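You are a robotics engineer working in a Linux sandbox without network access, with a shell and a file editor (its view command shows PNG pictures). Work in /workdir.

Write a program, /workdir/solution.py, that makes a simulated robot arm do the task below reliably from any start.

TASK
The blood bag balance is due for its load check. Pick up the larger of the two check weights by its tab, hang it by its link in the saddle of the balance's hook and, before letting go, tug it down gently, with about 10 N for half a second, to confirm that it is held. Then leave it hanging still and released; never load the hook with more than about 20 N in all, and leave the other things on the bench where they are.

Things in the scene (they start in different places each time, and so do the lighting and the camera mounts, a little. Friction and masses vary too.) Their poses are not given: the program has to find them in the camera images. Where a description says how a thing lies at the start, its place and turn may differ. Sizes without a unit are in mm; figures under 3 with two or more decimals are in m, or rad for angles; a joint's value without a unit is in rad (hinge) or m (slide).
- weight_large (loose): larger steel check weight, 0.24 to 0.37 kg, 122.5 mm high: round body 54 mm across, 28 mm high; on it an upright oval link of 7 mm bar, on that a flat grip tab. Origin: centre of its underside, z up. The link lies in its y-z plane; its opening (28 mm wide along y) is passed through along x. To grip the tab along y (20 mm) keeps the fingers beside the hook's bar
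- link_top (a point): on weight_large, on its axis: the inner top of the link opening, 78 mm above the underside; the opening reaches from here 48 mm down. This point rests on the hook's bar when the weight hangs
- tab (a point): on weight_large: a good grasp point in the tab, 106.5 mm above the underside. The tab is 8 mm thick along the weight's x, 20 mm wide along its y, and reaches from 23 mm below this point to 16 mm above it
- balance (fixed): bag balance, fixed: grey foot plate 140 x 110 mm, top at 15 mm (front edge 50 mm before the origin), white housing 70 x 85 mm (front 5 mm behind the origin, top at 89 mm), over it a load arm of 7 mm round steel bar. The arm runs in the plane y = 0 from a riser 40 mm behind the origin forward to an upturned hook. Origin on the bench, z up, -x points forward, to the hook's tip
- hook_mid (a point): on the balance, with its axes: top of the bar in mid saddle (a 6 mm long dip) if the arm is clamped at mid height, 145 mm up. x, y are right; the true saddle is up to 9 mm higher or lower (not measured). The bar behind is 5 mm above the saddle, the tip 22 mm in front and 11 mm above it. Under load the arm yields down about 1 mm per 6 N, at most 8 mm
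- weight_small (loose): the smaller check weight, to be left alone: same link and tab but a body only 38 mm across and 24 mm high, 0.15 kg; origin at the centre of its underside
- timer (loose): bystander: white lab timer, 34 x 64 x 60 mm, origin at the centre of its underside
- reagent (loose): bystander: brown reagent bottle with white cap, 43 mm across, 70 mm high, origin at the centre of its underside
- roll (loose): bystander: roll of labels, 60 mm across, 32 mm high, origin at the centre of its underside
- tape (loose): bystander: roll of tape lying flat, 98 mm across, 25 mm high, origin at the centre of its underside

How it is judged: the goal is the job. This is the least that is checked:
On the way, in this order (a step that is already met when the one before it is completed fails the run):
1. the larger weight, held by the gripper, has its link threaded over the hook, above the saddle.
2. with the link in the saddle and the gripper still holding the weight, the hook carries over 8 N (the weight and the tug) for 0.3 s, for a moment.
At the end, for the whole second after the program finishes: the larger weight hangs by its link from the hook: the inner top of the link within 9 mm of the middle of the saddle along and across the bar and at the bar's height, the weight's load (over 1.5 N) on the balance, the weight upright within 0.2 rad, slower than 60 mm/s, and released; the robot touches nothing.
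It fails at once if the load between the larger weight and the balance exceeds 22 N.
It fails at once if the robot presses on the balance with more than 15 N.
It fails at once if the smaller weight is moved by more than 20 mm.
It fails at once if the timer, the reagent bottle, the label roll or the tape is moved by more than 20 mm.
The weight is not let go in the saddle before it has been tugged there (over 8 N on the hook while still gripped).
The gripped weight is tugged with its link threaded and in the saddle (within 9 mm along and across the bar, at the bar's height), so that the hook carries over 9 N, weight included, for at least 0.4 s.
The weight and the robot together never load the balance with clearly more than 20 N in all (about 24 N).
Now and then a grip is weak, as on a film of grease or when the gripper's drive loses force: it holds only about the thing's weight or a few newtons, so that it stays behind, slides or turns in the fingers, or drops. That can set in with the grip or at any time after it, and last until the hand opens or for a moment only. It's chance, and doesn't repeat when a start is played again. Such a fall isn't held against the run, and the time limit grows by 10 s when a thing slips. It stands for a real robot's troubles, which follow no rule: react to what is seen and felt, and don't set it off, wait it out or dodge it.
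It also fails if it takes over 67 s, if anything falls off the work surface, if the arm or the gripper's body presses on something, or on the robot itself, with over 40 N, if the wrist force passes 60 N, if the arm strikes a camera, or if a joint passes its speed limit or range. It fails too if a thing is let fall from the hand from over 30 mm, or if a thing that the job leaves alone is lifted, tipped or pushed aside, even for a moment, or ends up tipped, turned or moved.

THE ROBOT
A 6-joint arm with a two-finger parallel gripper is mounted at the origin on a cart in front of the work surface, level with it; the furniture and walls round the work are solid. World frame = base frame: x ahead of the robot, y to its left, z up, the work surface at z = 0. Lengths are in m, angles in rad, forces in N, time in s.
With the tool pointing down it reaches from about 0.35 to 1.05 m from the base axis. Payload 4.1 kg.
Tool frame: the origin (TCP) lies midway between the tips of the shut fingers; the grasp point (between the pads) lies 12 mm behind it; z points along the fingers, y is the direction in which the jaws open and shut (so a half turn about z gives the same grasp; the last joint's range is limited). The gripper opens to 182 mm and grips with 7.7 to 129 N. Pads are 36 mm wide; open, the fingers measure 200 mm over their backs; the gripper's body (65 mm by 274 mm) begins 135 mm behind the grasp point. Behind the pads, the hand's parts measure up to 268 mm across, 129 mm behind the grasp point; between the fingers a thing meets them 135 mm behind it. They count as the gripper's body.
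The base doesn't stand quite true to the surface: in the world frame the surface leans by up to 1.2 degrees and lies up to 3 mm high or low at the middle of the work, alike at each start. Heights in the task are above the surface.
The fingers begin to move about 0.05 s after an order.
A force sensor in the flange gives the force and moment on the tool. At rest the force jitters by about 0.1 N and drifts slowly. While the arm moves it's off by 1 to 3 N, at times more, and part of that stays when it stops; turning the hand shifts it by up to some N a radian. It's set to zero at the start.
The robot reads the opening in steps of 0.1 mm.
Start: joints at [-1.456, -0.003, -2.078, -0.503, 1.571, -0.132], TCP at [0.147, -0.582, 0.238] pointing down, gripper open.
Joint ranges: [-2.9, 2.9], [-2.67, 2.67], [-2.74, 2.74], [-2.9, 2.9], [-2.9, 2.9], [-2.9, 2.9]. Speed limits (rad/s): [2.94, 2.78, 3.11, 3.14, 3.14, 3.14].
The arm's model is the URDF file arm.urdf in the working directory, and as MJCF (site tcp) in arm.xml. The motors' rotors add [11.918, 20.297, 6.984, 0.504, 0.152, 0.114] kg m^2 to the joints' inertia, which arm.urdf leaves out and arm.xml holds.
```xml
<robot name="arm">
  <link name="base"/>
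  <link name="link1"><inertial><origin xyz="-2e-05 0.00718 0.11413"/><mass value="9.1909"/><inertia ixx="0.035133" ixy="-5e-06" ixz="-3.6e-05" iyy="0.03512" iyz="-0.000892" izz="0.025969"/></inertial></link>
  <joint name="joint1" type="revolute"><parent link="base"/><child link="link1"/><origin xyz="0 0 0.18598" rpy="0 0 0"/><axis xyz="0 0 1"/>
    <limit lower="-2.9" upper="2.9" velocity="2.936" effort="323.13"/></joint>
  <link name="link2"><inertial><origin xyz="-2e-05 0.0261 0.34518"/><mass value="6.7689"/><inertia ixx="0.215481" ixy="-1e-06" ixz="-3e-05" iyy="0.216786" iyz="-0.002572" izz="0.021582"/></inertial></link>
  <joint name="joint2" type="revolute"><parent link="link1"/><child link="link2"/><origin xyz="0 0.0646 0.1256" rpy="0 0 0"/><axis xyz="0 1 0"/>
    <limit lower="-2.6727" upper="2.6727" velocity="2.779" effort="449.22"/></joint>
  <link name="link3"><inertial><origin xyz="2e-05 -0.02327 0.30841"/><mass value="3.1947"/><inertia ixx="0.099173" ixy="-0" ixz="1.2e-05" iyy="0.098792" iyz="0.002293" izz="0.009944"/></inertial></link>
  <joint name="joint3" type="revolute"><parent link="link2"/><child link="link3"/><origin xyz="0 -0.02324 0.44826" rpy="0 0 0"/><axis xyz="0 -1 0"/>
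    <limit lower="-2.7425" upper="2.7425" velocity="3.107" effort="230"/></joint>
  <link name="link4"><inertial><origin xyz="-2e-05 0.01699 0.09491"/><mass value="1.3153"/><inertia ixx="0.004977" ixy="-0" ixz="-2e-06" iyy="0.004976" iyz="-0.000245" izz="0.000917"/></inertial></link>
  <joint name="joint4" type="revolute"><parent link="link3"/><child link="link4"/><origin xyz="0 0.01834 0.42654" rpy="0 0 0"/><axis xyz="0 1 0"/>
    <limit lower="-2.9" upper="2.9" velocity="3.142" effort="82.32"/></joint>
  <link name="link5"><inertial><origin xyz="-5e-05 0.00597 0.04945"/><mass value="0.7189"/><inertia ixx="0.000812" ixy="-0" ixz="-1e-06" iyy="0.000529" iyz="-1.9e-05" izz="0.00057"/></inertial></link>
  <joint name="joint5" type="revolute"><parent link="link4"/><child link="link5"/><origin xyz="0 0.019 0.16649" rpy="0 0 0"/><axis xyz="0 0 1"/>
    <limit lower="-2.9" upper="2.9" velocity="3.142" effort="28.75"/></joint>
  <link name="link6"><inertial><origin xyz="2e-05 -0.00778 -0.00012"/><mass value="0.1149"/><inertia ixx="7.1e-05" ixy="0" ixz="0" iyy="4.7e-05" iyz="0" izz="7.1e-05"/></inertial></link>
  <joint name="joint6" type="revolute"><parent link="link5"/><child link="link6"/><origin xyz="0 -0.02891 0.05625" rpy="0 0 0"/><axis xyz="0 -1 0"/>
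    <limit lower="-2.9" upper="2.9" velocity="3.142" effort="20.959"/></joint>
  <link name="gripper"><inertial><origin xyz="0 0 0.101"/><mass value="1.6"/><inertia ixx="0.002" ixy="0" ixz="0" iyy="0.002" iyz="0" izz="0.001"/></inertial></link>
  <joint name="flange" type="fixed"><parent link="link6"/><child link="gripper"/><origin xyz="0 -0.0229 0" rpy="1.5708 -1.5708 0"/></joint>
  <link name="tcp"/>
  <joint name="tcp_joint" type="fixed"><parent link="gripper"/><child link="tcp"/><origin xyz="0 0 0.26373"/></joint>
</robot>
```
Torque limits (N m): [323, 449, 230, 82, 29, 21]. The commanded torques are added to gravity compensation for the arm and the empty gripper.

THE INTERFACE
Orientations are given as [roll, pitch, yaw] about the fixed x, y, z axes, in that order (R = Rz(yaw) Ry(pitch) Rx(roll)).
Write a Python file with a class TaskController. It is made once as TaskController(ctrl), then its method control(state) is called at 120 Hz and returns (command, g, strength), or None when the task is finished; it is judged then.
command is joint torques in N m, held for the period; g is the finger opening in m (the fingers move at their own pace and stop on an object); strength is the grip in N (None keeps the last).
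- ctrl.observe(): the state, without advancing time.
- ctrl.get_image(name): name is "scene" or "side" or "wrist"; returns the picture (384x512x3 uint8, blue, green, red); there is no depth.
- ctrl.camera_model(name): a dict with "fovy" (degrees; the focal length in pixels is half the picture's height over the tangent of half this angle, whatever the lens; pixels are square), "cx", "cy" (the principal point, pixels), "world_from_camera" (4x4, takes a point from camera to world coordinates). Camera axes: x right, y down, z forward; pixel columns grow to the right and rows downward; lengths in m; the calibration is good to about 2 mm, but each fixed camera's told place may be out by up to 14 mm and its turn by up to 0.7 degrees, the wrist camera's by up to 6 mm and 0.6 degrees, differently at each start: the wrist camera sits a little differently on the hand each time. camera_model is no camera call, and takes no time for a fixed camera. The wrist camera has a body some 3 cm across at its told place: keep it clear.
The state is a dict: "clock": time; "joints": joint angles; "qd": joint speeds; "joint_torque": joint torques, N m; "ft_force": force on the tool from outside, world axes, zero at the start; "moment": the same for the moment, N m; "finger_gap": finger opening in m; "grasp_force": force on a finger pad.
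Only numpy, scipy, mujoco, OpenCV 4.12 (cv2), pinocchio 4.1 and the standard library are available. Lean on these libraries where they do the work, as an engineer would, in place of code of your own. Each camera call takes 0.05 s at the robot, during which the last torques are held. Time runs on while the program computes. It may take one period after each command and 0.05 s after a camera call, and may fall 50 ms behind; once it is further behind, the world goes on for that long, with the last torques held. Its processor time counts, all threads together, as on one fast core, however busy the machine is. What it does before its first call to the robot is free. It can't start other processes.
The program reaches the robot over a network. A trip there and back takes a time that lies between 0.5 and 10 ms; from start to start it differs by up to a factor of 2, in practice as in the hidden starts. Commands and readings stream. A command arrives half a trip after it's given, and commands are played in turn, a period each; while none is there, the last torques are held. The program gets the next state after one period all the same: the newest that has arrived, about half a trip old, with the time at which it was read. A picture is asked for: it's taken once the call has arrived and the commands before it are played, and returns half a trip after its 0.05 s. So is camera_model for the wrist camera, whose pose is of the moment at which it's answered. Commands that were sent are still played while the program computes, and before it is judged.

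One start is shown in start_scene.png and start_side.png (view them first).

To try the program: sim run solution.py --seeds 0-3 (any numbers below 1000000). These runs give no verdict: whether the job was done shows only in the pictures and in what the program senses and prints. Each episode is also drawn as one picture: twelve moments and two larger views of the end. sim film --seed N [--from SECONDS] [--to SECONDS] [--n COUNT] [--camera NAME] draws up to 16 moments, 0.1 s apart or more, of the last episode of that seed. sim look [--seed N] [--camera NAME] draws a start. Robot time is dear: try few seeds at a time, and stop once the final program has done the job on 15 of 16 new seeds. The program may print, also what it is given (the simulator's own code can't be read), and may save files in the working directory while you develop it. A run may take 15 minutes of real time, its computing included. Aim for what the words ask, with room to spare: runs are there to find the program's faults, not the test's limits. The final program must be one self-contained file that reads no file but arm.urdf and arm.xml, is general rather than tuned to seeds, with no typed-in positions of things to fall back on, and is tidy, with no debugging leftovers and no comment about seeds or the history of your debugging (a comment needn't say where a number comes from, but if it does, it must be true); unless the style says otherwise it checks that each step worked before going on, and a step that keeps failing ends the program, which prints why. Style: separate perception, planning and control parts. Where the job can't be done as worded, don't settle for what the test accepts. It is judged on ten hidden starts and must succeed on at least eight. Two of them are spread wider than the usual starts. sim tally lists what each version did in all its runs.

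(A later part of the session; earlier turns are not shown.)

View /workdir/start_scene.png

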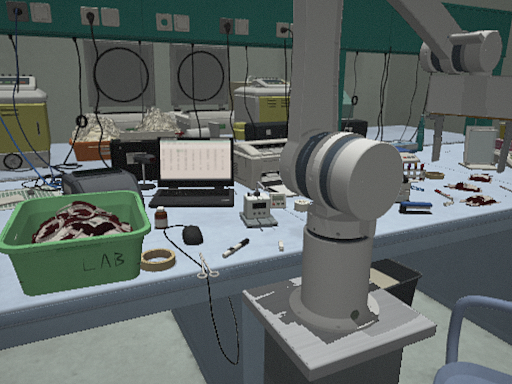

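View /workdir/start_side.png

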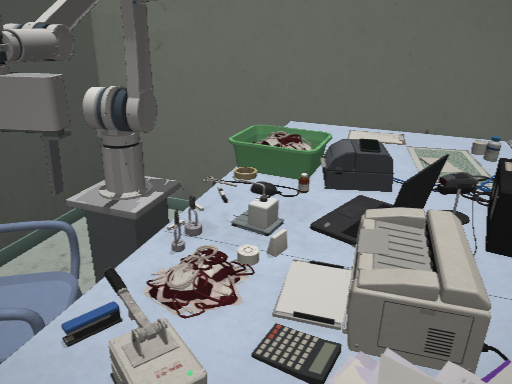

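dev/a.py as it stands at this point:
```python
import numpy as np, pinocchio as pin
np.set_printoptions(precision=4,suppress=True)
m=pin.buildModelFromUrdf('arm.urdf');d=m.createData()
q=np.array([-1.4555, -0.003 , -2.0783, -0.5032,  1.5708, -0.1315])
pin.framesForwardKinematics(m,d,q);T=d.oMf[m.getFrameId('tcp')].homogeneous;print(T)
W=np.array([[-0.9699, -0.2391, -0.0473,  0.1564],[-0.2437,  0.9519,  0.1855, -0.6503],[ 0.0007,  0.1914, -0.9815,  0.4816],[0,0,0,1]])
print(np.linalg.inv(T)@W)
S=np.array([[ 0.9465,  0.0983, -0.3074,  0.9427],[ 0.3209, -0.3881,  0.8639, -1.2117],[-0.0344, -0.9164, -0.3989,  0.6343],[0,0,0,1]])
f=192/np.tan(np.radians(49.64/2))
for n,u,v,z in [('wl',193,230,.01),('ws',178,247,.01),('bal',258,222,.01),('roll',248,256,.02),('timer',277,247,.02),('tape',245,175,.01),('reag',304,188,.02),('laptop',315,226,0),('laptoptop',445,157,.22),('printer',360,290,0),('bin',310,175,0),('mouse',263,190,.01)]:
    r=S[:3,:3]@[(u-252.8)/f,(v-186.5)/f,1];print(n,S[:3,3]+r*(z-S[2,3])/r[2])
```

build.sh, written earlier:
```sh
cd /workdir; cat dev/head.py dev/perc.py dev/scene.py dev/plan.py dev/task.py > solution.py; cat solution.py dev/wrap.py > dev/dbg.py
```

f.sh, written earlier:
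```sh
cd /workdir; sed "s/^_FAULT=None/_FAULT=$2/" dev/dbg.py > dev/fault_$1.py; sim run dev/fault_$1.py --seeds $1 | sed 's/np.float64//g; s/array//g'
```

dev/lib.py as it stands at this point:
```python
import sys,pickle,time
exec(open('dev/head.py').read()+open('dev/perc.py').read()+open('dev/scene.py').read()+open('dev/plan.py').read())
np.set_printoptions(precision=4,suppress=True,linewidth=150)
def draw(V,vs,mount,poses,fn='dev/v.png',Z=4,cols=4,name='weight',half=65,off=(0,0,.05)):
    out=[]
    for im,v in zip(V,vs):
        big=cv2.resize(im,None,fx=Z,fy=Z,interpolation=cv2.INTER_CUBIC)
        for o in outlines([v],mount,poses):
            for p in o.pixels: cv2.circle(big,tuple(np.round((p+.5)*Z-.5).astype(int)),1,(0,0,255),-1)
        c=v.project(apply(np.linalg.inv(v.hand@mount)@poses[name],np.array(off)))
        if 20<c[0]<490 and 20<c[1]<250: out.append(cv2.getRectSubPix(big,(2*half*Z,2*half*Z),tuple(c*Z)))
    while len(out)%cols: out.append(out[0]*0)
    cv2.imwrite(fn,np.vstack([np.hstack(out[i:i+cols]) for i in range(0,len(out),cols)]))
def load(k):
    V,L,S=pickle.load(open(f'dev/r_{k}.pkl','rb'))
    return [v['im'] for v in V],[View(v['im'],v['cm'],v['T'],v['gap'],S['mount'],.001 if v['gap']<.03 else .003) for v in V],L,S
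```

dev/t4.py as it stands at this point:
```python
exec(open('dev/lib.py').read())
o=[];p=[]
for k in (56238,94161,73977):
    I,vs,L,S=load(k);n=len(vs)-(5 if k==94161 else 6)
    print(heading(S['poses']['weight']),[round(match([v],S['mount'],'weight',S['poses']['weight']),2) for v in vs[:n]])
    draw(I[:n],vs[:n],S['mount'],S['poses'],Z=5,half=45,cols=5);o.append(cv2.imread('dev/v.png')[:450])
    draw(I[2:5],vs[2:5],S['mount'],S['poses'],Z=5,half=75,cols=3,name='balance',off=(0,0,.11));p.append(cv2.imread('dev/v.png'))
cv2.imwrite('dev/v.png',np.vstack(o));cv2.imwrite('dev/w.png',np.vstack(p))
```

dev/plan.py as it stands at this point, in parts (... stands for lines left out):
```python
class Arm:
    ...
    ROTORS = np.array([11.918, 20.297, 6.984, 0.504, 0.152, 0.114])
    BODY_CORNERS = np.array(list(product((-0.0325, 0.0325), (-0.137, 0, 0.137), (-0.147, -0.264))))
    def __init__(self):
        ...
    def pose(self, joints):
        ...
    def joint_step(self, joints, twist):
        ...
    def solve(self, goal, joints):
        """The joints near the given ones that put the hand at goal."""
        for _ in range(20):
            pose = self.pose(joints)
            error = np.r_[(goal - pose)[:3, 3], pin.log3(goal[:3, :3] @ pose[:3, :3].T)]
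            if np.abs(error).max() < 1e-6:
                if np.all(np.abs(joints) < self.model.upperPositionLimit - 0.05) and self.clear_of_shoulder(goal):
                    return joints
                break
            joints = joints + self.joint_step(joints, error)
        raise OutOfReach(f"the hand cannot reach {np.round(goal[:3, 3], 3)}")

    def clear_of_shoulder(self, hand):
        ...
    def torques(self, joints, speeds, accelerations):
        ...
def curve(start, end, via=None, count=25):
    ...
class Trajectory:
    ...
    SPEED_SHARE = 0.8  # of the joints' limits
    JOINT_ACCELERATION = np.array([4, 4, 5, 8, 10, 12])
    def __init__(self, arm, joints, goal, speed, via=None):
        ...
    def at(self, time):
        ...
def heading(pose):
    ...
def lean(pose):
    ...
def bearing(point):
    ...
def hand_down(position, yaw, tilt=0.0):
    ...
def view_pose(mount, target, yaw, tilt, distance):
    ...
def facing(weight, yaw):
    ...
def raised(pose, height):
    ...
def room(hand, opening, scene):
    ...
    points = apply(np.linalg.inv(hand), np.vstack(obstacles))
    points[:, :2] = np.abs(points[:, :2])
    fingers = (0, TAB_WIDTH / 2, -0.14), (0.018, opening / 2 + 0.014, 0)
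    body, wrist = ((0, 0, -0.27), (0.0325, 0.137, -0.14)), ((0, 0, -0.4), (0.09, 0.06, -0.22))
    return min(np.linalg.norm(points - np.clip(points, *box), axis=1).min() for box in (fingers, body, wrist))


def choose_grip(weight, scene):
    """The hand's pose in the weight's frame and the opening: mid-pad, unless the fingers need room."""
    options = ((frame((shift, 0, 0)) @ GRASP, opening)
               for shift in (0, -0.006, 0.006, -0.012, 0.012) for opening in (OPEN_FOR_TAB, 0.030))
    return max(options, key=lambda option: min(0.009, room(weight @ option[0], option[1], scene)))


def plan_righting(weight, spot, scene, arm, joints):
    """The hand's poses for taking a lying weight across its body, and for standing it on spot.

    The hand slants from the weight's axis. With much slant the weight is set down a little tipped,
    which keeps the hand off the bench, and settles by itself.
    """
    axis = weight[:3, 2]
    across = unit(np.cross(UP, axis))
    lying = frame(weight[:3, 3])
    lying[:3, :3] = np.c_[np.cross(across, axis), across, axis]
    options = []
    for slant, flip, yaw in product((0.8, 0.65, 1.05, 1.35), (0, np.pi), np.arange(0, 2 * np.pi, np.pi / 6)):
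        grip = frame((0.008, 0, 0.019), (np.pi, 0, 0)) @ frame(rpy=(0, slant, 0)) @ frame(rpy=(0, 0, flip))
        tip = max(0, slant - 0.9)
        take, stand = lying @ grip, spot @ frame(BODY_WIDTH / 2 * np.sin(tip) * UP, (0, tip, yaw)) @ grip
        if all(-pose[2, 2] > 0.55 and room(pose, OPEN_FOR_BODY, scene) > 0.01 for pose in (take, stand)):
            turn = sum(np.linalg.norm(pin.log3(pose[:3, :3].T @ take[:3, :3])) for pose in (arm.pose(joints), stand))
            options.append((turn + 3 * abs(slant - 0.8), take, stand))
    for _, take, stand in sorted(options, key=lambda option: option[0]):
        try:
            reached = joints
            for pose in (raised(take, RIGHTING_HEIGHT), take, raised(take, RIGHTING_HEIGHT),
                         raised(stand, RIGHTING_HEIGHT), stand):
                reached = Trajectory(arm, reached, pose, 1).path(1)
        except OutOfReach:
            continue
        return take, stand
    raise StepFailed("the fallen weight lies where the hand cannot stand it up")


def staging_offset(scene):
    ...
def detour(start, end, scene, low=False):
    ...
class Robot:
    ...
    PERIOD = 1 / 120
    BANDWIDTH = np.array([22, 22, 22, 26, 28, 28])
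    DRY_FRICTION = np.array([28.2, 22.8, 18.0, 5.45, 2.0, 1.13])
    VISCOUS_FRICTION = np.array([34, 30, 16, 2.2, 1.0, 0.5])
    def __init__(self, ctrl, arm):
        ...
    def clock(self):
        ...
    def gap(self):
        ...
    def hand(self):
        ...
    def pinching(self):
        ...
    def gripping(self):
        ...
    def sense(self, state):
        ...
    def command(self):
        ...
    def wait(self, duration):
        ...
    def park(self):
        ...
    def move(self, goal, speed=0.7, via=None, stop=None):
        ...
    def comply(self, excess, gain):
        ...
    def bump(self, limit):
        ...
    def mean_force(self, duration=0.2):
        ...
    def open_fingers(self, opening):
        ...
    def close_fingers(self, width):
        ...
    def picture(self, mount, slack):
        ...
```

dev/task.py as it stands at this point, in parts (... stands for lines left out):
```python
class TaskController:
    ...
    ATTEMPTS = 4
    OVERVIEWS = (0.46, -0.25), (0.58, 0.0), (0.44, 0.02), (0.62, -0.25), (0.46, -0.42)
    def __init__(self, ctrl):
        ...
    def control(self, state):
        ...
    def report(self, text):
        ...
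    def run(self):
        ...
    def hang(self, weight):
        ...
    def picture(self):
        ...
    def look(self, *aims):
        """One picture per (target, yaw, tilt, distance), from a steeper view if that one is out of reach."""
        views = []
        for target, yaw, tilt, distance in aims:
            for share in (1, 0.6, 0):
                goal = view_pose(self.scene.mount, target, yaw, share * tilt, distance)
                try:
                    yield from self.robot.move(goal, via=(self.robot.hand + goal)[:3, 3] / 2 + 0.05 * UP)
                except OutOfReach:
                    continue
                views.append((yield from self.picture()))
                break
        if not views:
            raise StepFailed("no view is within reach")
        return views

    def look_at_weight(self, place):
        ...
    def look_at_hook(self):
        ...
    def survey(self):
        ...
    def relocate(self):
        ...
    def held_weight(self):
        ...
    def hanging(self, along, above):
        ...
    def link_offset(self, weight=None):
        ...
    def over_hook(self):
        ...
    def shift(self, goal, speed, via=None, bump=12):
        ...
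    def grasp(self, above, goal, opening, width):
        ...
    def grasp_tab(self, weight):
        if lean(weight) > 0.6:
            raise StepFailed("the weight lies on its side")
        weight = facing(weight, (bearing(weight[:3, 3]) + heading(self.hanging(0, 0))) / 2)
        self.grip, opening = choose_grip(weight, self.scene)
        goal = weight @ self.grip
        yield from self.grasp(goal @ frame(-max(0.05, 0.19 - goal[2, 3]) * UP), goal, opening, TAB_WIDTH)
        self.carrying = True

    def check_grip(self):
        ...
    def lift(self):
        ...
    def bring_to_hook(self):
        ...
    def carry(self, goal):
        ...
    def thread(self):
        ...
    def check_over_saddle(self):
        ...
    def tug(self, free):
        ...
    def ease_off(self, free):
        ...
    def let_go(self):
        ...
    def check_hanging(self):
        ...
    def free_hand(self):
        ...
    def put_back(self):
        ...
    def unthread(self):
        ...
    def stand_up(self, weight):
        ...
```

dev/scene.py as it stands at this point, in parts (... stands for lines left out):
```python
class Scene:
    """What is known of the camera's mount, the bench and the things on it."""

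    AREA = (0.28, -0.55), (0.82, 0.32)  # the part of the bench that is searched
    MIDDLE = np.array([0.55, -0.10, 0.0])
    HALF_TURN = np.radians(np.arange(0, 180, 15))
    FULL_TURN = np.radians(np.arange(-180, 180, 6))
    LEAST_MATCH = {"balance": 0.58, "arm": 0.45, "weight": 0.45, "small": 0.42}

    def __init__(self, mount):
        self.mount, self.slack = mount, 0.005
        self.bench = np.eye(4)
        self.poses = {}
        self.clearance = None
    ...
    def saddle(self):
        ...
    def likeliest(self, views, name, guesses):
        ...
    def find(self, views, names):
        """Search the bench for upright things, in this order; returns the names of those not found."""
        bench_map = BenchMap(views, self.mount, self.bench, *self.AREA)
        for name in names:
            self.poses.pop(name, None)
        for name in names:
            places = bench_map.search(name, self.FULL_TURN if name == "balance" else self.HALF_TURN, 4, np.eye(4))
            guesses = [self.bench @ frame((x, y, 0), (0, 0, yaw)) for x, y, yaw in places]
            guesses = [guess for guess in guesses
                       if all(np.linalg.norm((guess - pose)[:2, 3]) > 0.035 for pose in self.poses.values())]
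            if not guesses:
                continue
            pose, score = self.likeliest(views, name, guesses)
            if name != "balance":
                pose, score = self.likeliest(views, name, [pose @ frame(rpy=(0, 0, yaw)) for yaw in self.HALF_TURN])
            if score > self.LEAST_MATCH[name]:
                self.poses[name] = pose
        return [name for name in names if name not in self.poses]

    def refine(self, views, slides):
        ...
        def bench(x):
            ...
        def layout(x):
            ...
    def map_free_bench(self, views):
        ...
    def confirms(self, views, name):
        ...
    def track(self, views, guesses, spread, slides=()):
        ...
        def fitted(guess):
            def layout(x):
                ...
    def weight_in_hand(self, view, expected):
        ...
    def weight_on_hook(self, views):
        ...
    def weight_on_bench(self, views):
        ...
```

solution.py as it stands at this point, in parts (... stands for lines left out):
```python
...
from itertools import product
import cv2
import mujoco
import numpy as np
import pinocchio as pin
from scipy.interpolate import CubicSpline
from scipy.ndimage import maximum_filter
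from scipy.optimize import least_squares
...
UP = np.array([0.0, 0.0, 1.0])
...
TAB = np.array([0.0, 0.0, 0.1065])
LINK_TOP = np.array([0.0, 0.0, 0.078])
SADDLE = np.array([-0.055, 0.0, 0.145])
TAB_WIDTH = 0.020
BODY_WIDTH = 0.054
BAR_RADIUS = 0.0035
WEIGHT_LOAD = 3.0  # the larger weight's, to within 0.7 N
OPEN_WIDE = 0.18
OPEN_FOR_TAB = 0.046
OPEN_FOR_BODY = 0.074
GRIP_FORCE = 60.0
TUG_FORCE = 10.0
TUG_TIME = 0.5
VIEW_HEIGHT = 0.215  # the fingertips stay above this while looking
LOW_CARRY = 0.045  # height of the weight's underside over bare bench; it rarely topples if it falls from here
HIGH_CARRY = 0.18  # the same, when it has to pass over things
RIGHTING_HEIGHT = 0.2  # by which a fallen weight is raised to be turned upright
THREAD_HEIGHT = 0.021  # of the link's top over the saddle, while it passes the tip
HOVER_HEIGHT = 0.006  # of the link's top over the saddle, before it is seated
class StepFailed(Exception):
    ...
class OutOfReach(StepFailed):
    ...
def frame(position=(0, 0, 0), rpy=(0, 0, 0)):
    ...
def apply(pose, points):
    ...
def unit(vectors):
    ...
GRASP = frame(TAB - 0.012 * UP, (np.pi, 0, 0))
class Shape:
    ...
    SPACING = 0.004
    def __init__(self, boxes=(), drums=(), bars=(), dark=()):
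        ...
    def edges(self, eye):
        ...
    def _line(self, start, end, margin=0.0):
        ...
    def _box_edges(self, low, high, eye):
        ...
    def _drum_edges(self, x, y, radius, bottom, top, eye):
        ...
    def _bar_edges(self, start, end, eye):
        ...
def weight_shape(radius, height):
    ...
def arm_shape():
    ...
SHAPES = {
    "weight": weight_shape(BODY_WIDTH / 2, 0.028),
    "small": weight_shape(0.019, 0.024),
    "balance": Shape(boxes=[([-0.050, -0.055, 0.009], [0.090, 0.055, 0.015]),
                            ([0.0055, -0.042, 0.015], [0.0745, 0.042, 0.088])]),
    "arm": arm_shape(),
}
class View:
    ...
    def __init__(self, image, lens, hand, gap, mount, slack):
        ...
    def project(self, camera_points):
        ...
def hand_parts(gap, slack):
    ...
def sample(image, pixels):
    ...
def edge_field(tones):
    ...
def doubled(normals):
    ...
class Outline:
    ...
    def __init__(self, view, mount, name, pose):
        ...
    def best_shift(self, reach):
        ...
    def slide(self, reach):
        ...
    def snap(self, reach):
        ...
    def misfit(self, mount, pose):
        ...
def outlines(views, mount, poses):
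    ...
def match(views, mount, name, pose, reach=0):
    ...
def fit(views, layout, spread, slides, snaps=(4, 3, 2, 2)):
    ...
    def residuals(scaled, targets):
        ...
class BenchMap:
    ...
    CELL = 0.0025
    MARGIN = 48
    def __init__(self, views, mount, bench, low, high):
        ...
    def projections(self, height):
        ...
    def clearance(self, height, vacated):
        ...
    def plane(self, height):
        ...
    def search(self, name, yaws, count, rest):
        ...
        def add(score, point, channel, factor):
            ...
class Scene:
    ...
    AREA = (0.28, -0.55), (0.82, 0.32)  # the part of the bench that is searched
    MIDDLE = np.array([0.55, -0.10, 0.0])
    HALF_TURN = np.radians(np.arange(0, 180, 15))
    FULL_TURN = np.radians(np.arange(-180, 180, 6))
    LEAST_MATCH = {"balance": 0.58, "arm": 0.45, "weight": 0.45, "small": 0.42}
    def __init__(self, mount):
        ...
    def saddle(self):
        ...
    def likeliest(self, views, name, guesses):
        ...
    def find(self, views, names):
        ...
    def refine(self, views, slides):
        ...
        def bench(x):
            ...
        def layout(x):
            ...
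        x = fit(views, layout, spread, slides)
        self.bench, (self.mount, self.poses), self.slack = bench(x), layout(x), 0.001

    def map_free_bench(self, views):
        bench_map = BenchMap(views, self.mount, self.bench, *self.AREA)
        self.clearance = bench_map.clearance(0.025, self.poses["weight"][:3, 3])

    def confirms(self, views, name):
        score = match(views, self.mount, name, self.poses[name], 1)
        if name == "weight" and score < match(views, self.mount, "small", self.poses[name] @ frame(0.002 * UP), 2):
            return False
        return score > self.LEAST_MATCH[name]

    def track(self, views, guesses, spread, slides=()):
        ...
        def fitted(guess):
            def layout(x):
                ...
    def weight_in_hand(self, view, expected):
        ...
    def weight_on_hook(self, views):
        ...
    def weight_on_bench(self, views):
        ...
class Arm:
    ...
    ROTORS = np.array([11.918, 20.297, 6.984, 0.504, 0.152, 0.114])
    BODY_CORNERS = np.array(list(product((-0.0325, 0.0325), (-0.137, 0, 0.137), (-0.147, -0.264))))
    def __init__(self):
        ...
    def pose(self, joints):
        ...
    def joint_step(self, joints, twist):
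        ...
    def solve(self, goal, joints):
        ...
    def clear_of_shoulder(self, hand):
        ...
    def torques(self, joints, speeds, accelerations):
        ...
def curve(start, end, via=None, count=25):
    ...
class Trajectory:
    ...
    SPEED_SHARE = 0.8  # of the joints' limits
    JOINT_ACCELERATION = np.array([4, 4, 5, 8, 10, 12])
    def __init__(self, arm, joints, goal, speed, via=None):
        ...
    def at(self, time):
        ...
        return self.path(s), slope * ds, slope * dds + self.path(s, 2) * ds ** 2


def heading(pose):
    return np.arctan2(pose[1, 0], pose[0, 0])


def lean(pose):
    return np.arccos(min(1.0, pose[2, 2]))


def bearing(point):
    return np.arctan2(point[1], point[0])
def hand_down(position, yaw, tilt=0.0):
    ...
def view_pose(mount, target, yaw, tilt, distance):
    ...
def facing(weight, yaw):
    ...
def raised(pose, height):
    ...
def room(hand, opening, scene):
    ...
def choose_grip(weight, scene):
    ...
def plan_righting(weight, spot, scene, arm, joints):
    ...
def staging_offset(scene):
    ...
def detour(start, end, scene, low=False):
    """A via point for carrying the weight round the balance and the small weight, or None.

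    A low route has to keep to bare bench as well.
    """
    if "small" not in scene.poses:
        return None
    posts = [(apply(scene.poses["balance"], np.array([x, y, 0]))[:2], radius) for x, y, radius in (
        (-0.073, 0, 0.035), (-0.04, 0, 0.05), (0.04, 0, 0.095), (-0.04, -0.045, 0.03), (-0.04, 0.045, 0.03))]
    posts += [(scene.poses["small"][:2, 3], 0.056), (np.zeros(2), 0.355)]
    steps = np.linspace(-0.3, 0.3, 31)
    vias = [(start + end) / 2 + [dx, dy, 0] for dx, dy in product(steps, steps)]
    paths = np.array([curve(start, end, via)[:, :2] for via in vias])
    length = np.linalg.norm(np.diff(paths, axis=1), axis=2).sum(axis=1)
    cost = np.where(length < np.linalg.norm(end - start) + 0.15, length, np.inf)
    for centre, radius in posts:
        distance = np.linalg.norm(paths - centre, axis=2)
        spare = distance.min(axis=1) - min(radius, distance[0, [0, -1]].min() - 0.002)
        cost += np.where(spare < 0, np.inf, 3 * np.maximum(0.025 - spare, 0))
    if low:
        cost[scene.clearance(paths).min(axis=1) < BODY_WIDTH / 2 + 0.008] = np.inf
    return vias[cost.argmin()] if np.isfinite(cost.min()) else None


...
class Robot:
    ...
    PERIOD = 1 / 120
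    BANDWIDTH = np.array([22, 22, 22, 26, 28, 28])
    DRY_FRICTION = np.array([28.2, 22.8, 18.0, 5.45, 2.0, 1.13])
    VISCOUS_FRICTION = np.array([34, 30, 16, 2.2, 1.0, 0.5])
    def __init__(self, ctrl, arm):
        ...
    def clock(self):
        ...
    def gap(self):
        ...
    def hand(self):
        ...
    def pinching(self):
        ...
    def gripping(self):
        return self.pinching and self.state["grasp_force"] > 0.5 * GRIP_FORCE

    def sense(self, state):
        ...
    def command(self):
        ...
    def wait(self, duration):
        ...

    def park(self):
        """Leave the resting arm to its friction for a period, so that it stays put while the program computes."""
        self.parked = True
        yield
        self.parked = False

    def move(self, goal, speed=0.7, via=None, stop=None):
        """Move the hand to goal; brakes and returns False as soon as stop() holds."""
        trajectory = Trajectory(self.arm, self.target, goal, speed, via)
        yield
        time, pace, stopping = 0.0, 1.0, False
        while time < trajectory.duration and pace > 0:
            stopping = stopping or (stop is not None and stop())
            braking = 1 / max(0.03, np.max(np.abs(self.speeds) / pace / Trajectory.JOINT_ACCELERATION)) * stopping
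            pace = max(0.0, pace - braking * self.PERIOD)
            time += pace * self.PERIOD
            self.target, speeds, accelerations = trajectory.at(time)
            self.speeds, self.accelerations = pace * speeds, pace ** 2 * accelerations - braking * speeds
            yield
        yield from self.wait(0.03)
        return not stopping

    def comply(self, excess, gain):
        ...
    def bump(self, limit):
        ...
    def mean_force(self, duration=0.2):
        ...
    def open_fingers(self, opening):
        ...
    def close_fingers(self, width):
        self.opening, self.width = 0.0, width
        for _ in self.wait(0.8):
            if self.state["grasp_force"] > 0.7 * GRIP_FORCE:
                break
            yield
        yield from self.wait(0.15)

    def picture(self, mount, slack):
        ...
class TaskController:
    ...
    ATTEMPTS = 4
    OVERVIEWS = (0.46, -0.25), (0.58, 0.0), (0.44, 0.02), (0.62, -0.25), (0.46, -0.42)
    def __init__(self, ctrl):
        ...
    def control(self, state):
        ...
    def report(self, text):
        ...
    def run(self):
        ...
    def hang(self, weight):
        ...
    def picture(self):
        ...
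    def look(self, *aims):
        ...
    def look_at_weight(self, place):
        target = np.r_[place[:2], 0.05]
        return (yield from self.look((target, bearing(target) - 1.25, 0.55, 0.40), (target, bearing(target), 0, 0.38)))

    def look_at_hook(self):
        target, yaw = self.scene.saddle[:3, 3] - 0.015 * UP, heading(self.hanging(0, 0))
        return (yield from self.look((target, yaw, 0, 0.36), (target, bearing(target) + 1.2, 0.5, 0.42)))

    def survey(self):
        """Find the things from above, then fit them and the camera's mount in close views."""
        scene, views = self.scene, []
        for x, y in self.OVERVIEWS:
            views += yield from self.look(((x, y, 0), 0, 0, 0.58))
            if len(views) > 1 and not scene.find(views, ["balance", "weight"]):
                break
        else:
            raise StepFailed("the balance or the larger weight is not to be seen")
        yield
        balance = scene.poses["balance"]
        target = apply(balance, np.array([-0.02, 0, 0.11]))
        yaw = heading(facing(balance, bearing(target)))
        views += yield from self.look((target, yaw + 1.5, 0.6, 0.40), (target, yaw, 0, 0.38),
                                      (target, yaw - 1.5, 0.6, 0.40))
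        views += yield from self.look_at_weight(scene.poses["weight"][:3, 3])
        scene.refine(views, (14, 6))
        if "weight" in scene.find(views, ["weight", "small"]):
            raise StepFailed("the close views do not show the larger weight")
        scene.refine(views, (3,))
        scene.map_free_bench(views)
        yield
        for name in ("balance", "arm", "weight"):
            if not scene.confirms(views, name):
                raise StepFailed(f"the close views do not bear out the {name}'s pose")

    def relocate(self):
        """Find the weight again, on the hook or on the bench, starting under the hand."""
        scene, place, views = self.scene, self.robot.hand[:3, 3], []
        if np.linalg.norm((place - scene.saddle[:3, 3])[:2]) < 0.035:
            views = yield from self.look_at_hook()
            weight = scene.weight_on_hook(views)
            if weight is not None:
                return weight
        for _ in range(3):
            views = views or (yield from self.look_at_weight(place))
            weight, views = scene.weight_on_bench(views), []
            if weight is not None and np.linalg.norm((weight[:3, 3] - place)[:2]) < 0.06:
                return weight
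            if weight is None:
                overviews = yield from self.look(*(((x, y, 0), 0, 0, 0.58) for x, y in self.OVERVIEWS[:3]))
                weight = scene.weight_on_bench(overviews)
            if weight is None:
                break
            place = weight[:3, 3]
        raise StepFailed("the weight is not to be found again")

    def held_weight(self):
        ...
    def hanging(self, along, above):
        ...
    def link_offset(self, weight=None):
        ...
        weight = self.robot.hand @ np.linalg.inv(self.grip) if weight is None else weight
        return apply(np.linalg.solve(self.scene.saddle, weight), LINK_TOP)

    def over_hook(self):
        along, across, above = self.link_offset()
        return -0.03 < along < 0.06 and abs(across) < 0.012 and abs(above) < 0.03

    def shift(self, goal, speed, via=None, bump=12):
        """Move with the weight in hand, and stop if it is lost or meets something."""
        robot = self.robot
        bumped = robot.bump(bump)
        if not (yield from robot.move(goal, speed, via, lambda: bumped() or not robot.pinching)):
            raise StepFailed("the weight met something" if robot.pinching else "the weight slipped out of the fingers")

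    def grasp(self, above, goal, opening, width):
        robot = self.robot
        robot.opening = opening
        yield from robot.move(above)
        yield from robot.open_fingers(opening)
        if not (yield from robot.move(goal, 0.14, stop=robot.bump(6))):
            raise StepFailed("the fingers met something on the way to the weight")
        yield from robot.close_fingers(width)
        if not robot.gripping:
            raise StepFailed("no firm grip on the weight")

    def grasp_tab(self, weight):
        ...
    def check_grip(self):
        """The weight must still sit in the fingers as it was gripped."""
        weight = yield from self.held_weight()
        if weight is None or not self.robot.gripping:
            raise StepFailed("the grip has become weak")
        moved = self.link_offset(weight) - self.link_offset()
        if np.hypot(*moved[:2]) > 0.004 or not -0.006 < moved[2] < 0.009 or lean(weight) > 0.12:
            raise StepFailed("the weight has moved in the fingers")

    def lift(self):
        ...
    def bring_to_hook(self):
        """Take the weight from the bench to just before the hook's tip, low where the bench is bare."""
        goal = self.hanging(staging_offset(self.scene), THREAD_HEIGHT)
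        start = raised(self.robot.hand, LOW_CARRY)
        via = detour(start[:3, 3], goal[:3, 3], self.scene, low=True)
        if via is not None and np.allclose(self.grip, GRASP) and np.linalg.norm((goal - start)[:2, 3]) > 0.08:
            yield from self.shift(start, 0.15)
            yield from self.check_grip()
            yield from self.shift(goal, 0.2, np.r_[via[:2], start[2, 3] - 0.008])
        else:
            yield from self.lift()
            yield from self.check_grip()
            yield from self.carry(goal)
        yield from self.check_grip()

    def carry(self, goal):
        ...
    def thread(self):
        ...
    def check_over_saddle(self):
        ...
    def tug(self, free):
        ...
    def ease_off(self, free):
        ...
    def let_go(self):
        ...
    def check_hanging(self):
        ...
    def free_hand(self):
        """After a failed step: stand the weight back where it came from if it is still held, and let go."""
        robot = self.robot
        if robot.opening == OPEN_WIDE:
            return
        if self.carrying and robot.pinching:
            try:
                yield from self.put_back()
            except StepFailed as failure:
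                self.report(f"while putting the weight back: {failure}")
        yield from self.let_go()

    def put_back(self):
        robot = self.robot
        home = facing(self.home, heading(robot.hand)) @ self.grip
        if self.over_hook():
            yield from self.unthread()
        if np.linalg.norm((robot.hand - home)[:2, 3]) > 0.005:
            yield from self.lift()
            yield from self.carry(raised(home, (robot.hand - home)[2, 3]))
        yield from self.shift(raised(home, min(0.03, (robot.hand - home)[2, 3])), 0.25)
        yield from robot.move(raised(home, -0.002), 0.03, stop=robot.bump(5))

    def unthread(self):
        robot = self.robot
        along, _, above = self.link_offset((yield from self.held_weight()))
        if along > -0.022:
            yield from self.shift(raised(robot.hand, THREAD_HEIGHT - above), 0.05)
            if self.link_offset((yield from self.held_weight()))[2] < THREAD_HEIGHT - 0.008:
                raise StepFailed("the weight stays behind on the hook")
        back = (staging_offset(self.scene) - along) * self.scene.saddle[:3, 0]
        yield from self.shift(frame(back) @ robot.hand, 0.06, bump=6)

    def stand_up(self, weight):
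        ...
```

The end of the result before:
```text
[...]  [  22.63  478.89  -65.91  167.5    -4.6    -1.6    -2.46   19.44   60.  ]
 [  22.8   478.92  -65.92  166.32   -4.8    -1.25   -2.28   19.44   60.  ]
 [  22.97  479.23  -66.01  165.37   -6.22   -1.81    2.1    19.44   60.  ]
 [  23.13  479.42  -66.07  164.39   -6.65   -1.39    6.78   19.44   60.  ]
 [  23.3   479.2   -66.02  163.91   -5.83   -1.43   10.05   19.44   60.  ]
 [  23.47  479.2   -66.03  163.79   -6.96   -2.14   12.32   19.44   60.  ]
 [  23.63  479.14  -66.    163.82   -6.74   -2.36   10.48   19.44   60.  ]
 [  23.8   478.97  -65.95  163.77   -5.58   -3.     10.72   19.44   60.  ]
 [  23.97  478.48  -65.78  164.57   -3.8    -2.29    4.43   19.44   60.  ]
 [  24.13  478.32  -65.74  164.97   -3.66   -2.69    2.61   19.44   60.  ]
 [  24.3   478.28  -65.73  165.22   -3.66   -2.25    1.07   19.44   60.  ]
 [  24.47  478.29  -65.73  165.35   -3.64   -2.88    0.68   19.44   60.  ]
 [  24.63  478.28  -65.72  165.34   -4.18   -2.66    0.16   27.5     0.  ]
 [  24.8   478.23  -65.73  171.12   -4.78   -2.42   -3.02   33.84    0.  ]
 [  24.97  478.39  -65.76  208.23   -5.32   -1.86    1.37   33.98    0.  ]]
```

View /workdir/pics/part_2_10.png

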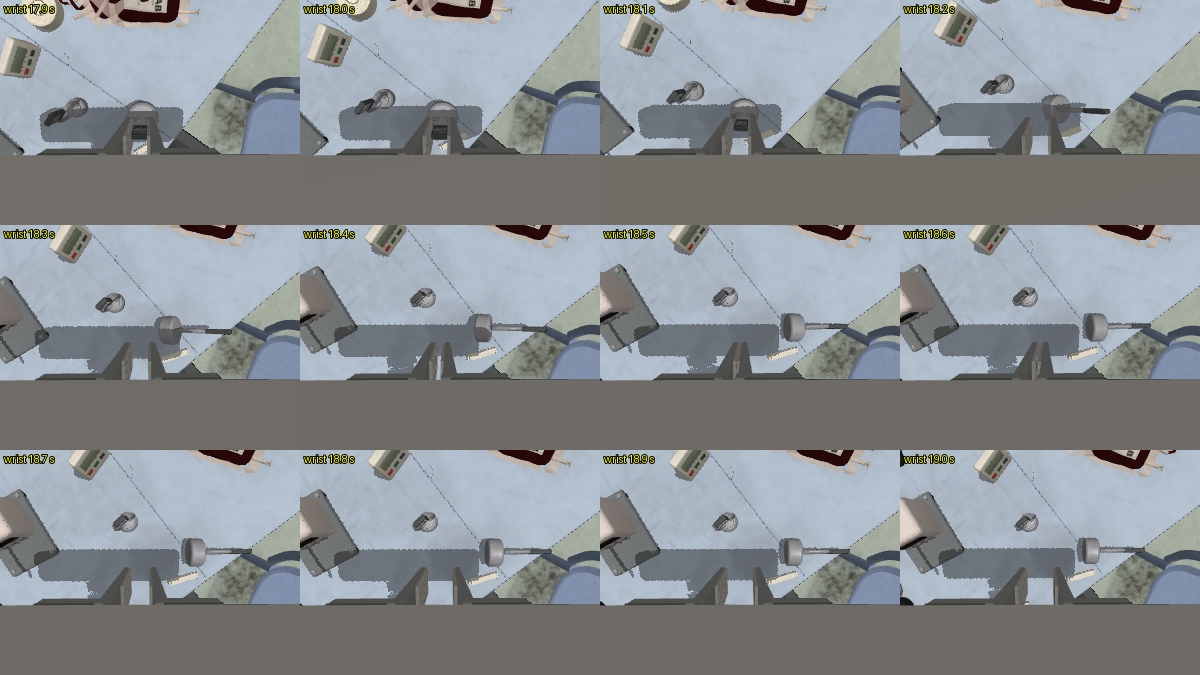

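```bash
cd /workdir && python - <<'E'
import pickle,numpy as np,glob
np.set_printoptions(precision=2,suppress=True,linewidth=170)
V,L,S=pickle.load(open('dev/r_56373.pkl','rb'));L[:,1:4]*=1e3;L[:,10]*=1e3
i=np.searchsorted(L[:,0],18.88);print(L[i:i+30][:,[0,6,10,11]].T)
for f in glob.glob('dev/r_*.pkl'):
    V,L,S=pickle.load(open(f,'rb'));k=np.flatnonzero(L[:,11]>59);seg=L[k[0]:k[-1]]
    print(f,(seg[:,11]<50).sum(),end='; ')
E
```

```text
[[18.88 18.89 18.9  18.91 18.92 18.93 18.93 18.94 18.95 18.96 18.97 18.98 18.98 18.99 19.   19.01 19.02 19.02 19.03 19.04 19.05 19.06 19.07 19.07 19.08 19.09 19.1
  19.11 19.12 19.12]
 [-2.42 -2.64 -2.77 -2.61 -3.07 -3.13 -3.15 -3.   -3.01 -2.84 -2.65 -2.94 -2.75 -3.03 -3.19 -3.01 -3.32 -3.27 -3.75 -3.47 -3.06 -3.14 -2.79 -2.72 -3.11 -3.05 -2.94
  -4.29 -3.56 -3.02]
 [19.44 19.44 19.44 19.44 19.44 19.44 19.44 19.44 19.44 19.44 19.58 19.58 19.73 19.73 19.73 19.73 19.73 19.73 19.73 19.73 19.73 19.73 19.73 19.73 19.73 19.73 19.73
  19.44 19.44 19.44]
 [59.99 59.99 59.99 59.99 59.99 59.99 59.99 59.99 59.99 60.   46.13 38.36 33.79 30.91 29.04 27.8  26.95 26.37 25.98 25.7  25.51 25.38 25.28 25.22 25.17 25.14 25.12
  59.63 60.08 60.01]]
dev/r_40801.pkl 0; dev/r_56238.pkl 0; dev/r_94161.pkl 0; dev/r_45340.pkl 44; dev/r_73090.pkl 0; dev/r_56373.pkl 17; dev/r_73977.pkl 0; dev/r_80077.pkl 0; dev/r_36506.pkl 0; dev/r_72085.pkl 0; dev/r_21567.pkl 0; dev/r_32438.pkl 806; dev/r_84421.pkl 0; dev/r_13560.pkl 2382; dev/r_20017.pkl 1366; dev/r_72440.pkl 0; dev/r_14120.pkl 0; dev/r_32996.pkl 0; dev/r_56211.pkl 2315;
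```

```bash
cd /workdir && python - <<'E'
def rep(f,*pairs):
    s=open(f).read()
    for a,b in pairs:
        assert a in s,(f,a)
        s=s.replace(a,b)
    open(f,'w').write(s)
rep('dev/plan.py',('> 0.5 * GRIP_FORCE','> 0.75 * GRIP_FORCE'),('> 0.7 * GRIP_FORCE','> 0.75 * GRIP_FORCE'),
('''    if low:
        cost[scene.clearance(paths).min(axis=1) < BODY_WIDTH / 2 + 0.008] = np.inf
''','''    if low:
        cost[~scene.is_bare(paths).all(axis=1)] = np.inf
'''))
rep('dev/scene.py',("    def confirms(self",'''    def is_bare(self, places):
        """Whether the weight has room on the bench at each of a 2-d array of (x, y) places."""
        return self.clearance(places) > BODY_WIDTH / 2 + 0.008

    def confirms(self'''))
s=open('dev/task.py').read()
a=s.index('    def survey');b=s.index('    def relocate')
s=s[:a]+'''    def look_from_above(self, places):
        return (yield from self.look(*(((x, y, 0), 0, 0, 0.58) for x, y in places)))

    def look_at_balance(self):
        balance = self.scene.poses["balance"]
        target = apply(balance, np.array([-0.02, 0, 0.11]))
        yaw = heading(facing(balance, bearing(target)))
        return (yield from self.look((target, yaw + 1.5, 0.6, 0.40), (target, yaw, 0, 0.38),
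                                     (target, yaw - 1.5, 0.6, 0.40)))

    def survey(self):
        """Find the things from above, then fit them and the camera's mount in close views."""
        scene, views = self.scene, []
        for places in (self.OVERVIEWS[:2], self.OVERVIEWS[2:]):
            views += yield from self.look_from_above(places)
            scene.poses.clear()
            if scene.find(views, ["balance", "weight"]):
                continue
            place = scene.poses["weight"][:3, 3]
            views += yield from self.look_at_balance()
            views += yield from self.look_at_weight(place)
            scene.refine(views, (14, 6))
            if "weight" in scene.find(views, ["weight", "small"]) or apart(scene.poses["weight"][:3, 3], place) > 0.05:
                continue
            scene.refine(views, (3,))
            if all(scene.confirms(views, name) for name in ("balance", "arm", "weight")):
                scene.map_free_bench(views)
                return
        raise StepFailed("the pictures do not clearly show the balance, its hook and the larger weight")

'''+s[b:]
a=s.index('    def put_back');b=s.index('    def unthread')
s=s[:a]+'''    def put_down(self):
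        """Stand the weight on the bench: right below if that is bare, else where it came from."""
        robot, scene = self.robot, self.scene
        if self.over_hook():
            yield from self.unthread()
        if not scene.is_bare(robot.hand[None, None, :2, 3]).all():
            yield from self.lift()
            home = facing(self.home, heading(robot.hand)) @ self.grip
            yield from self.carry(raised(home, (robot.hand - home)[2, 3]))
        height = np.linalg.solve(scene.bench, robot.hand @ np.linalg.inv(self.grip))[2, 3]
        standing = raised(robot.hand, -height)
        yield from self.shift(raised(standing, min(0.028, height)), 0.25)
        yield from robot.move(raised(standing, -0.003), 0.035, stop=robot.bump(5))

'''+s[b:]
open('dev/task.py','w').write(s)
rep('dev/task.py',("self.put_back()","self.put_down()"),("while putting the weight back","while putting the weight down"),
("stand the weight back where it came from if it is still held","put the weight down if it is still held"),
('''                overviews = yield from self.look(*(((x, y, 0), 0, 0, 0.58) for x, y in self.OVERVIEWS[:3]))
                weight = scene.weight_on_bench(overviews)
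''','''                weight = scene.weight_on_bench((yield from self.look_from_above(self.OVERVIEWS[:3])))
'''),
("np.linalg.norm((place - scene.saddle[:3, 3])[:2])","apart(place, scene.saddle[:3, 3])"),
("np.linalg.norm((weight[:3, 3] - place)[:2]) < 0.06","apart(weight[:3, 3], place) < 0.08"),
("np.linalg.norm((goal - start)[:2, 3])","apart(goal[:3, 3], start[:3, 3])"),
('''    def shift(self, goal, speed, via=None, bump=12):
        """Move with the weight in hand, and stop if it is lost or meets something."""
        robot = self.robot
        bumped = robot.bump(bump)
        if not (yield from robot.move(goal, speed, via, lambda: bumped() or not robot.pinching)):
            raise StepFailed("the weight met something" if robot.pinching else "the weight slipped out of the fingers")
''','''    def shift(self, goal, speed, via=None, bump=12, firmly=False):
        """Move with the weight in hand; stop if it is lost or meets something or, if firmly, the grip weakens."""
        robot, bumped = self.robot, self.robot.bump(bump)

        def trouble():
            if not robot.pinching:
                return "the weight slipped out of the fingers"
            if firmly and not robot.gripping:
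                return "the grip has become weak"
            return "the weight met something" if bumped() else None

        reason = yield from robot.move(goal, speed, via, trouble)
        if reason:
            raise StepFailed(reason)
'''),
("start[2, 3] - 0.008])","start[2, 3] - 0.008], firmly=True)"),
("if not (yield from robot.move(goal, 0.14, stop=robot.bump(6))):","if (yield from robot.move(goal, 0.14, stop=robot.bump(6))):"),
('''        if weight is None or not self.robot.gripping:
            raise StepFailed("the grip has become weak")
''','''        if not self.robot.gripping:
            raise StepFailed("the grip has become weak")
        if weight is None:
            raise StepFailed("the weight is not to be seen in the fingers")
'''))
rep('dev/plan.py',('''brakes and returns False as soon as stop() holds."""''','''if stop() gives a reason on the way, brake and return it."""'''),
('''        time, pace, stopping = 0.0, 1.0, False
''','''        time, pace, reason = 0.0, 1.0, None
'''),
('''            stopping = stopping or (stop is not None and stop())
            braking = 1 / max(0.03, np.max(np.abs(self.speeds) / pace / Trajectory.JOINT_ACCELERATION)) * stopping
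''','''            reason = reason or stop()
            braking_time = np.max(np.abs(self.speeds) / pace / Trajectory.JOINT_ACCELERATION)
            braking = 1 / max(0.03, braking_time) if reason else 0.0
'''),("stop=None):","stop=lambda: None):"),("return not stopping","return reason"),
("def lean(pose):",'''def apart(point, other):
    """Distance in plan view."""
    return np.linalg.norm((point - other)[:2])


def lean(pose):'''))
E
sh dev/build.sh
cat > dev/t9.py <<'E'
exec(open('dev/lib.py').read())
import glob
M0=np.array([[-0.0006,-0.9817,-0.1902,0.0689],[1.,-0.0007,0.0007,0.0072],[-0.0009,-0.1901,0.9817,-0.2439],[0,0,0,1]])
for f in sorted(glob.glob('dev/r_*.pkl')):
    I,vs,L,S=load(f[6:-4]);vs=vs[:7];sc=Scene(M0);m=sc.find(vs[:2],['balance','weight'])
    a=[round(match(vs[:2],M0,n,p,3),2) for n,p in sc.poses.items()]
    sc.__dict__.update(S);sc.find(vs,['weight','small']);W=sc.poses['weight']
    print(f,m,a,[round(x,2) for x in (match(vs,sc.mount,'weight',W,1),match(vs,sc.mount,'small',W@frame(.002*UP),2),match(vs,sc.mount,'small',sc.poses['small'],3),match(vs,sc.mount,'weight',sc.poses['small'],3))])
E
cat > dev/t10.py <<'E'
exec(open('solution.py').read())
import collections
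r=np.random.default_rng(0);C=collections.Counter()
M0=np.array([[0,-0.9817,-0.1902,0.0689],[1.,0,0,0.0072],[0,-0.1901,0.9817,-0.2439],[0,0,0,1]])
class Fake:
    def observe(s):return dict(joints=np.array([-1.456,-0.003,-2.078,-0.503,1.571,-0.132]),clock=0)
    def camera_model(s,n):return dict(world_from_camera=Arm().pose(s.observe()['joints'])@M0)
def run(g):
    try:
        while 1:next(g)
    except StopIteration as e:return e.value
for i in range(150):
    t=TaskController(Fake());R=t.robot;sc=t.scene;low=[1]
    def mv(goal,speed=.7,via=None,stop=None):
        try:T=Trajectory(R.arm,R.target,goal,speed,via)
        except OutOfReach: C['fallback '+st]+=1;raise
        R.target=T.path(1);R.state['joints']=R.target;yield
    def pic():
        yield
        return 1
    R.move=mv;t.picture=pic
    B=frame([r.uniform(.47,.68),r.uniform(-.13,.12),0],[0,0,r.uniform(-.6,.6)]);W=frame([r.uniform(.32,.6),r.uniform(-.45,-.1),0],[0,0,r.uniform(0,6.3)])
    if apart(W[:3,3],B[:3,3])<.13 or np.hypot(*W[:2,3])<.39: continue
    sc.poses=dict(balance=B,arm=B,weight=W,small=frame([.9,0,0]));C['n']+=1
    try:
        st='over';run(t.look_from_above(t.OVERVIEWS[:2] if i%3 else t.OVERVIEWS));st='bal';C['bal%d'%len(run(t.look_at_balance()))]+=1;st='w';C['w%d'%len(run(t.look_at_weight(W[:3,3])))]+=1
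        st='grasp';w=facing(W,(bearing(W[:3,3])+heading(t.hanging(0,0)))/2);run(mv(raised(w@GRASP,.095)));run(mv(w@GRASP));run(mv(raised(w@GRASP,.09)))
        st='carry';g=t.hanging(-.048,.021);v=detour(R.hand[:3,3],g[:3,3],sc);C['novia']+=v is None;run(mv(g,via=v));run(mv(t.hanging(0,-.02)));run(mv(t.hanging(0,.06)))
        st='hook';C['h%d'%len(run(t.look_at_hook()))]+=1
    except StepFailed as e: C['FAIL '+st]+=1;print(st,e,B[:2,3],heading(B),W[:2,3],R.target.round(2))
print(sorted(C.items()))
E
python dev/t9.py & python dev/t10.py; wait
```

```text
grasp the hand cannot reach [ 0.369 -0.148  0.094] [ 0.6500549  -0.12160361] 0.2755865357159329 [ 0.36918357 -0.14788738] [-0.58 -0.48 -2.55 -0.5   1.57 -0.85]
grasp the hand cannot reach [ 0.374 -0.119  0.102] [ 0.57916495 -0.02331971] -0.5512589257527057 [ 0.37432769 -0.11924137] [-0.51 -0.5  -2.56 -0.49  1.57 -1.53]
grasp the hand cannot reach [0.375 0.019 0.208] [0.51812185 0.04382553] 0.23485362337494922 [ 0.3747351 -0.1098569] [ 0.39 -0.37 -2.43 -0.27  1.06  1.98]
grasp the hand cannot reach [ 0.328 -0.217  0.102] [ 0.66952835 -0.12236698] -0.5206676897121366 [ 0.32778845 -0.21691938] [-0.79 -0.5  -2.56 -0.49  1.57  0.97]
grasp the hand cannot reach [ 0.376 -0.125  0.098] [ 0.62082647 -0.03038039] -0.001188830412198305 [ 0.37567122 -0.12467097] [-0.52 -0.49 -2.55 -0.49  1.57 -1.78]
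grasp the hand cannot reach [ 0.32  -0.229  0.102] [ 0.63115104 -0.04833594] 0.4278860291327734 [ 0.3200532  -0.22875793] [-0.82 -0.5  -2.56 -0.49  1.57  0.42]
grasp the hand cannot reach [ 0.327 -0.22   0.102] [0.64510981 0.06103992] -0.30822139286225797 [ 0.32685677 -0.21961142] [-0.79 -0.5  -2.56 -0.49  1.57 -0.24]
[('FAIL grasp', 7), ('bal1', 2), ('bal3', 139), ('fallback bal', 15), ('fallback grasp', 7), ('fallback w', 9), ('h2', 134), ('n', 141), ('novia', 0), ('w1', 3), ('w2', 138)]
dev/r_13560.pkl [] [0.84, 0.7] [0.86, 0.59, 0.68, 0.36]
dev/r_14120.pkl [] [0.8, 0.59] [0.72, 0.54, 0.6, 0.35]
dev/r_20017.pkl [] [0.78, 0.56] [0.6, 0.44, 0.58, 0.32]
dev/r_21567.pkl [] [0.76, 0.72] [0.73, 0.57, 0.55, 0.29]
dev/r_32438.pkl [] [0.83, 0.59] [0.64, 0.52, 0.66, 0.32]
dev/r_32996.pkl [] [0.82, 0.76] [0.75, 0.57, 0.75, 0.46]
dev/r_36506.pkl [] [0.78, 0.58] [0.67, 0.47, 0.64, 0.32]
dev/r_40801.pkl [] [0.76, 0.62] [0.77, 0.57, 0.58, 0.29]
dev/r_45340.pkl [] [0.79, 0.8] [0.78, 0.6, 0.68, 0.37]
dev/r_56211.pkl [] [0.83, 0.58] [0.66, 0.46, 0.65, 0.38]
dev/r_56238.pkl [] [0.76, 0.53] [0.66, 0.48, 0.63, 0.36]
dev/r_56373.pkl [] [0.78, 0.61] [0.6, 0.42, 0.59, 0.31]
dev/r_72085.pkl [] [0.67, 0.56] [0.64, 0.47, 0.65, 0.36]
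dev/r_72440.pkl [] [0.76, 0.47] [0.59, 0.4, 0.61, 0.34]
dev/r_73090.pkl [] [0.75, 0.58] [0.68, 0.49, 0.64, 0.37]
dev/r_73977.pkl [] [0.75, 0.59] [0.7, 0.49, 0.59, 0.34]
dev/r_80077.pkl [] [0.8, 0.55] [0.69, 0.53, 0.66, 0.29]
dev/r_84421.pkl [] [0.76, 0.58] [0.63, 0.41, 0.55, 0.34]
dev/r_94161.pkl [] [0.8, 0.6] [0.74, 0.52, 0.63, 0.33]
```

```bash
cd /workdir && python - <<'E'
def rep(f,*pairs):
    s=open(f).read()
    for a,b in pairs:
        assert a in s,(f,a)
        s=s.replace(a,b)
    open(f,'w').write(s)
s=open('dev/plan.py').read()
a=s.index('def choose_grip');b=s.index('def plan_righting')
s=s[:a]+'''def reachable(arm, joints, *poses):
    """Whether the hand can go to these poses in turn."""
    try:
        for pose in poses:
            joints = Trajectory(arm, joints, pose, speed=1).path(1)
    except OutOfReach:
        return False
    return True


def before_tab(goal):
    """The hand's pose from which the fingers are lowered round the tab."""
    return goal @ frame(-max(0.05, 0.19 - goal[2, 3]) * UP)


def choose_grip(weight, scene, arm, joints):
    """The hand's pose in the weight's frame and the opening: upright and mid-pad, room and reach allowing."""
    options = [(frame(TAB, (0, slant, 0)) @ frame([shift, 0, 0] - TAB) @ GRASP, opening)
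               for slant, shift, opening in product((0, 0.14, -0.14), (0, -0.006, 0.006, -0.012, 0.012),
                                                    (OPEN_FOR_TAB, 0.030))]
    options.sort(key=lambda option: -min(0.007, room(weight @ option[0], option[1], scene)))
    for grip, opening in options:
        if reachable(arm, joints, before_tab(weight @ grip), weight @ grip):
            return grip, opening
    raise StepFailed("the weight's tab is out of reach")


'''+s[b:]
a=s.index('        try:\n            reached = joints');b=s.index('    raise StepFailed("the fallen')
s=s[:a]+'''        over_take, over_stand = raised(take, RIGHTING_HEIGHT), raised(stand, RIGHTING_HEIGHT)
        if reachable(arm, joints, over_take, take, over_take, over_stand, stand):
            return take, stand
'''+s[b:]
s=s.replace("upperPositionLimit - 0.05","upperPositionLimit - 0.03")
open('dev/plan.py','w').write(s)
rep('dev/task.py',("choose_grip(weight, self.scene)","choose_grip(weight, self.scene, self.robot.arm, self.robot.target)"),
("goal @ frame(-max(0.05, 0.19 - goal[2, 3]) * UP)","before_tab(goal)"),
('''        if not scene.is_bare(robot.hand[None, None, :2, 3]).all():
            yield from self.lift()
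            home = facing(self.home, heading(robot.hand)) @ self.grip
            yield from self.carry(raised(home, (robot.hand - home)[2, 3]))
        height = np.linalg.solve(scene.bench, robot.hand @ np.linalg.inv(self.grip))[2, 3]
        standing = raised(robot.hand, -height)
        yield from self.shift(raised(standing, min(0.028, height)), 0.25)
''','''        standing = raised(robot.hand, -np.linalg.solve(scene.bench, robot.hand @ np.linalg.inv(self.grip))[2, 3])
        bare = scene.is_bare(standing[None, None, :2, 3]).all()
        if not (bare and reachable(robot.arm, robot.target, raised(standing, -0.01))):
            standing = facing(self.home, heading(robot.hand)) @ self.grip
            yield from self.lift()
            yield from self.carry(raised(standing, (robot.hand - standing)[2, 3]))
        yield from self.shift(raised(standing, min(0.028, (robot.hand - standing)[2, 3])), 0.25)
'''),
('''            for share in (1, 0.6, 0):
                goal = view_pose(self.scene.mount, target, yaw, share * tilt, distance)
''','''            for share, rise in ((1, 0), (0.6, 0.02), (0, 0.04), (0, 0.12)):
                goal = view_pose(self.scene.mount, target, yaw, share * tilt, distance + rise)
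'''),("from a steeper view if","from higher up if"))
rep('dev/scene.py',("if score > self.LEAST_MATCH[name]:\n                self.poses","if score > 0.88 * self.LEAST_MATCH[name]:\n                self.poses"),('"small": 0.42','"small": 0.48'))
rep('dev/t10.py',("run(mv(raised(w@GRASP,.095)));run(mv(w@GRASP));run(mv(raised(w@GRASP,.09)))","t.grip,o=choose_grip(w,sc,R.arm,R.target);C['slant']+=not np.allclose(t.grip,GRASP);run(mv(before_tab(w@t.grip)));run(mv(w@t.grip));run(mv(raised(w@t.grip,.09)))"),
("except OutOfReach: C['fallback '+st]+=1;raise","except OutOfReach as e: C['fallback '+st]+=1;print('  fb',st,str(e)[22:],goal[:3,3].round(2),round(heading(goal),1),R.target.round(1));raise"))
E
sh dev/build.sh; python dev/t10.py
```

```text
  fb bal [ 0.399 -0.043  0.25 ] [0.4  0.02 0.22] -1.1 [-0.5 -0.5 -2.4 -0.4  1.6 -1. ]
  fb w [ 0.343 -0.006  0.24 ] [ 0.31 -0.08  0.22] -0.3 [ 0.4 -0.4 -2.4 -0.3  1.1  2. ]
  fb w [ 0.343 -0.006  0.24 ] [ 0.31 -0.08  0.22] -0.3 [ 0.4 -0.4 -2.4 -0.3  1.1  2. ]
  fb w [ 0.343 -0.006  0.246] [ 0.31 -0.08  0.23] -0.3 [ 0.4 -0.4 -2.4 -0.3  1.1  2. ]
  fb w [ 0.343 -0.006  0.286] [ 0.31 -0.08  0.31] -0.3 [ 0.4 -0.4 -2.4 -0.3  1.1  2. ]
  fb bal [ 0.38  -0.056  0.225] [0.42 0.09 0.25] -0.6 [-0.9 -0.7 -2.6 -0.2  2.2 -1.9]
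  fb bal [ 0.38  -0.056  0.227] [0.42 0.09 0.27] -0.6 [-0.9 -0.7 -2.6 -0.2  2.2 -1.9]
  fb bal [ 0.38  -0.056  0.229] [0.42 0.09 0.29] -0.6 [-0.9 -0.7 -2.6 -0.2  2.2 -1.9]
  fb bal [ 0.38  -0.056  0.235] [0.42 0.09 0.37] -0.6 [-0.9 -0.7 -2.6 -0.2  2.2 -1.9]
  fb bal [ 0.384 -0.059  0.219] [0.56 0.18 0.22] -2.1 [-0.9 -0.7 -2.6 -0.2  2.2 -1.9]
  fb bal [ 0.383 -0.06   0.22 ] [0.55 0.15 0.25] -2.1 [-0.9 -0.7 -2.6 -0.2  2.2 -1.9]
  fb bal [ 0.388 -0.055  0.23 ] [0.52 0.1  0.31] -2.1 [-0.9 -0.7 -2.6 -0.2  2.2 -1.9]
  fb bal [ 0.388 -0.055  0.237] [0.52 0.1  0.39] -2.1 [-0.9 -0.7 -2.6 -0.2  2.2 -1.9]
  fb w [ 0.379 -0.072  0.219] [ 0.44 -0.14  0.22] -1.9 [-0.9 -0.7 -2.6 -0.2  2.2 -1.9]
  fb w [ 0.38  -0.079  0.223] [ 0.42 -0.18  0.22] -1.9 [-0.9 -0.7 -2.6 -0.2  2.2 -1.9]
  fb bal [ 0.45  -0.03   0.234] [ 0.45 -0.    0.22] -1.0 [-0.5 -0.3 -2.3 -0.4  1.6 -1. ]
[('bal1', 1), ('bal3', 140), ('fallback bal', 10), ('fallback w', 6), ('h2', 141), ('n', 141), ('novia', 0), ('slant', 1), ('w1', 1), ('w2', 140)]
```

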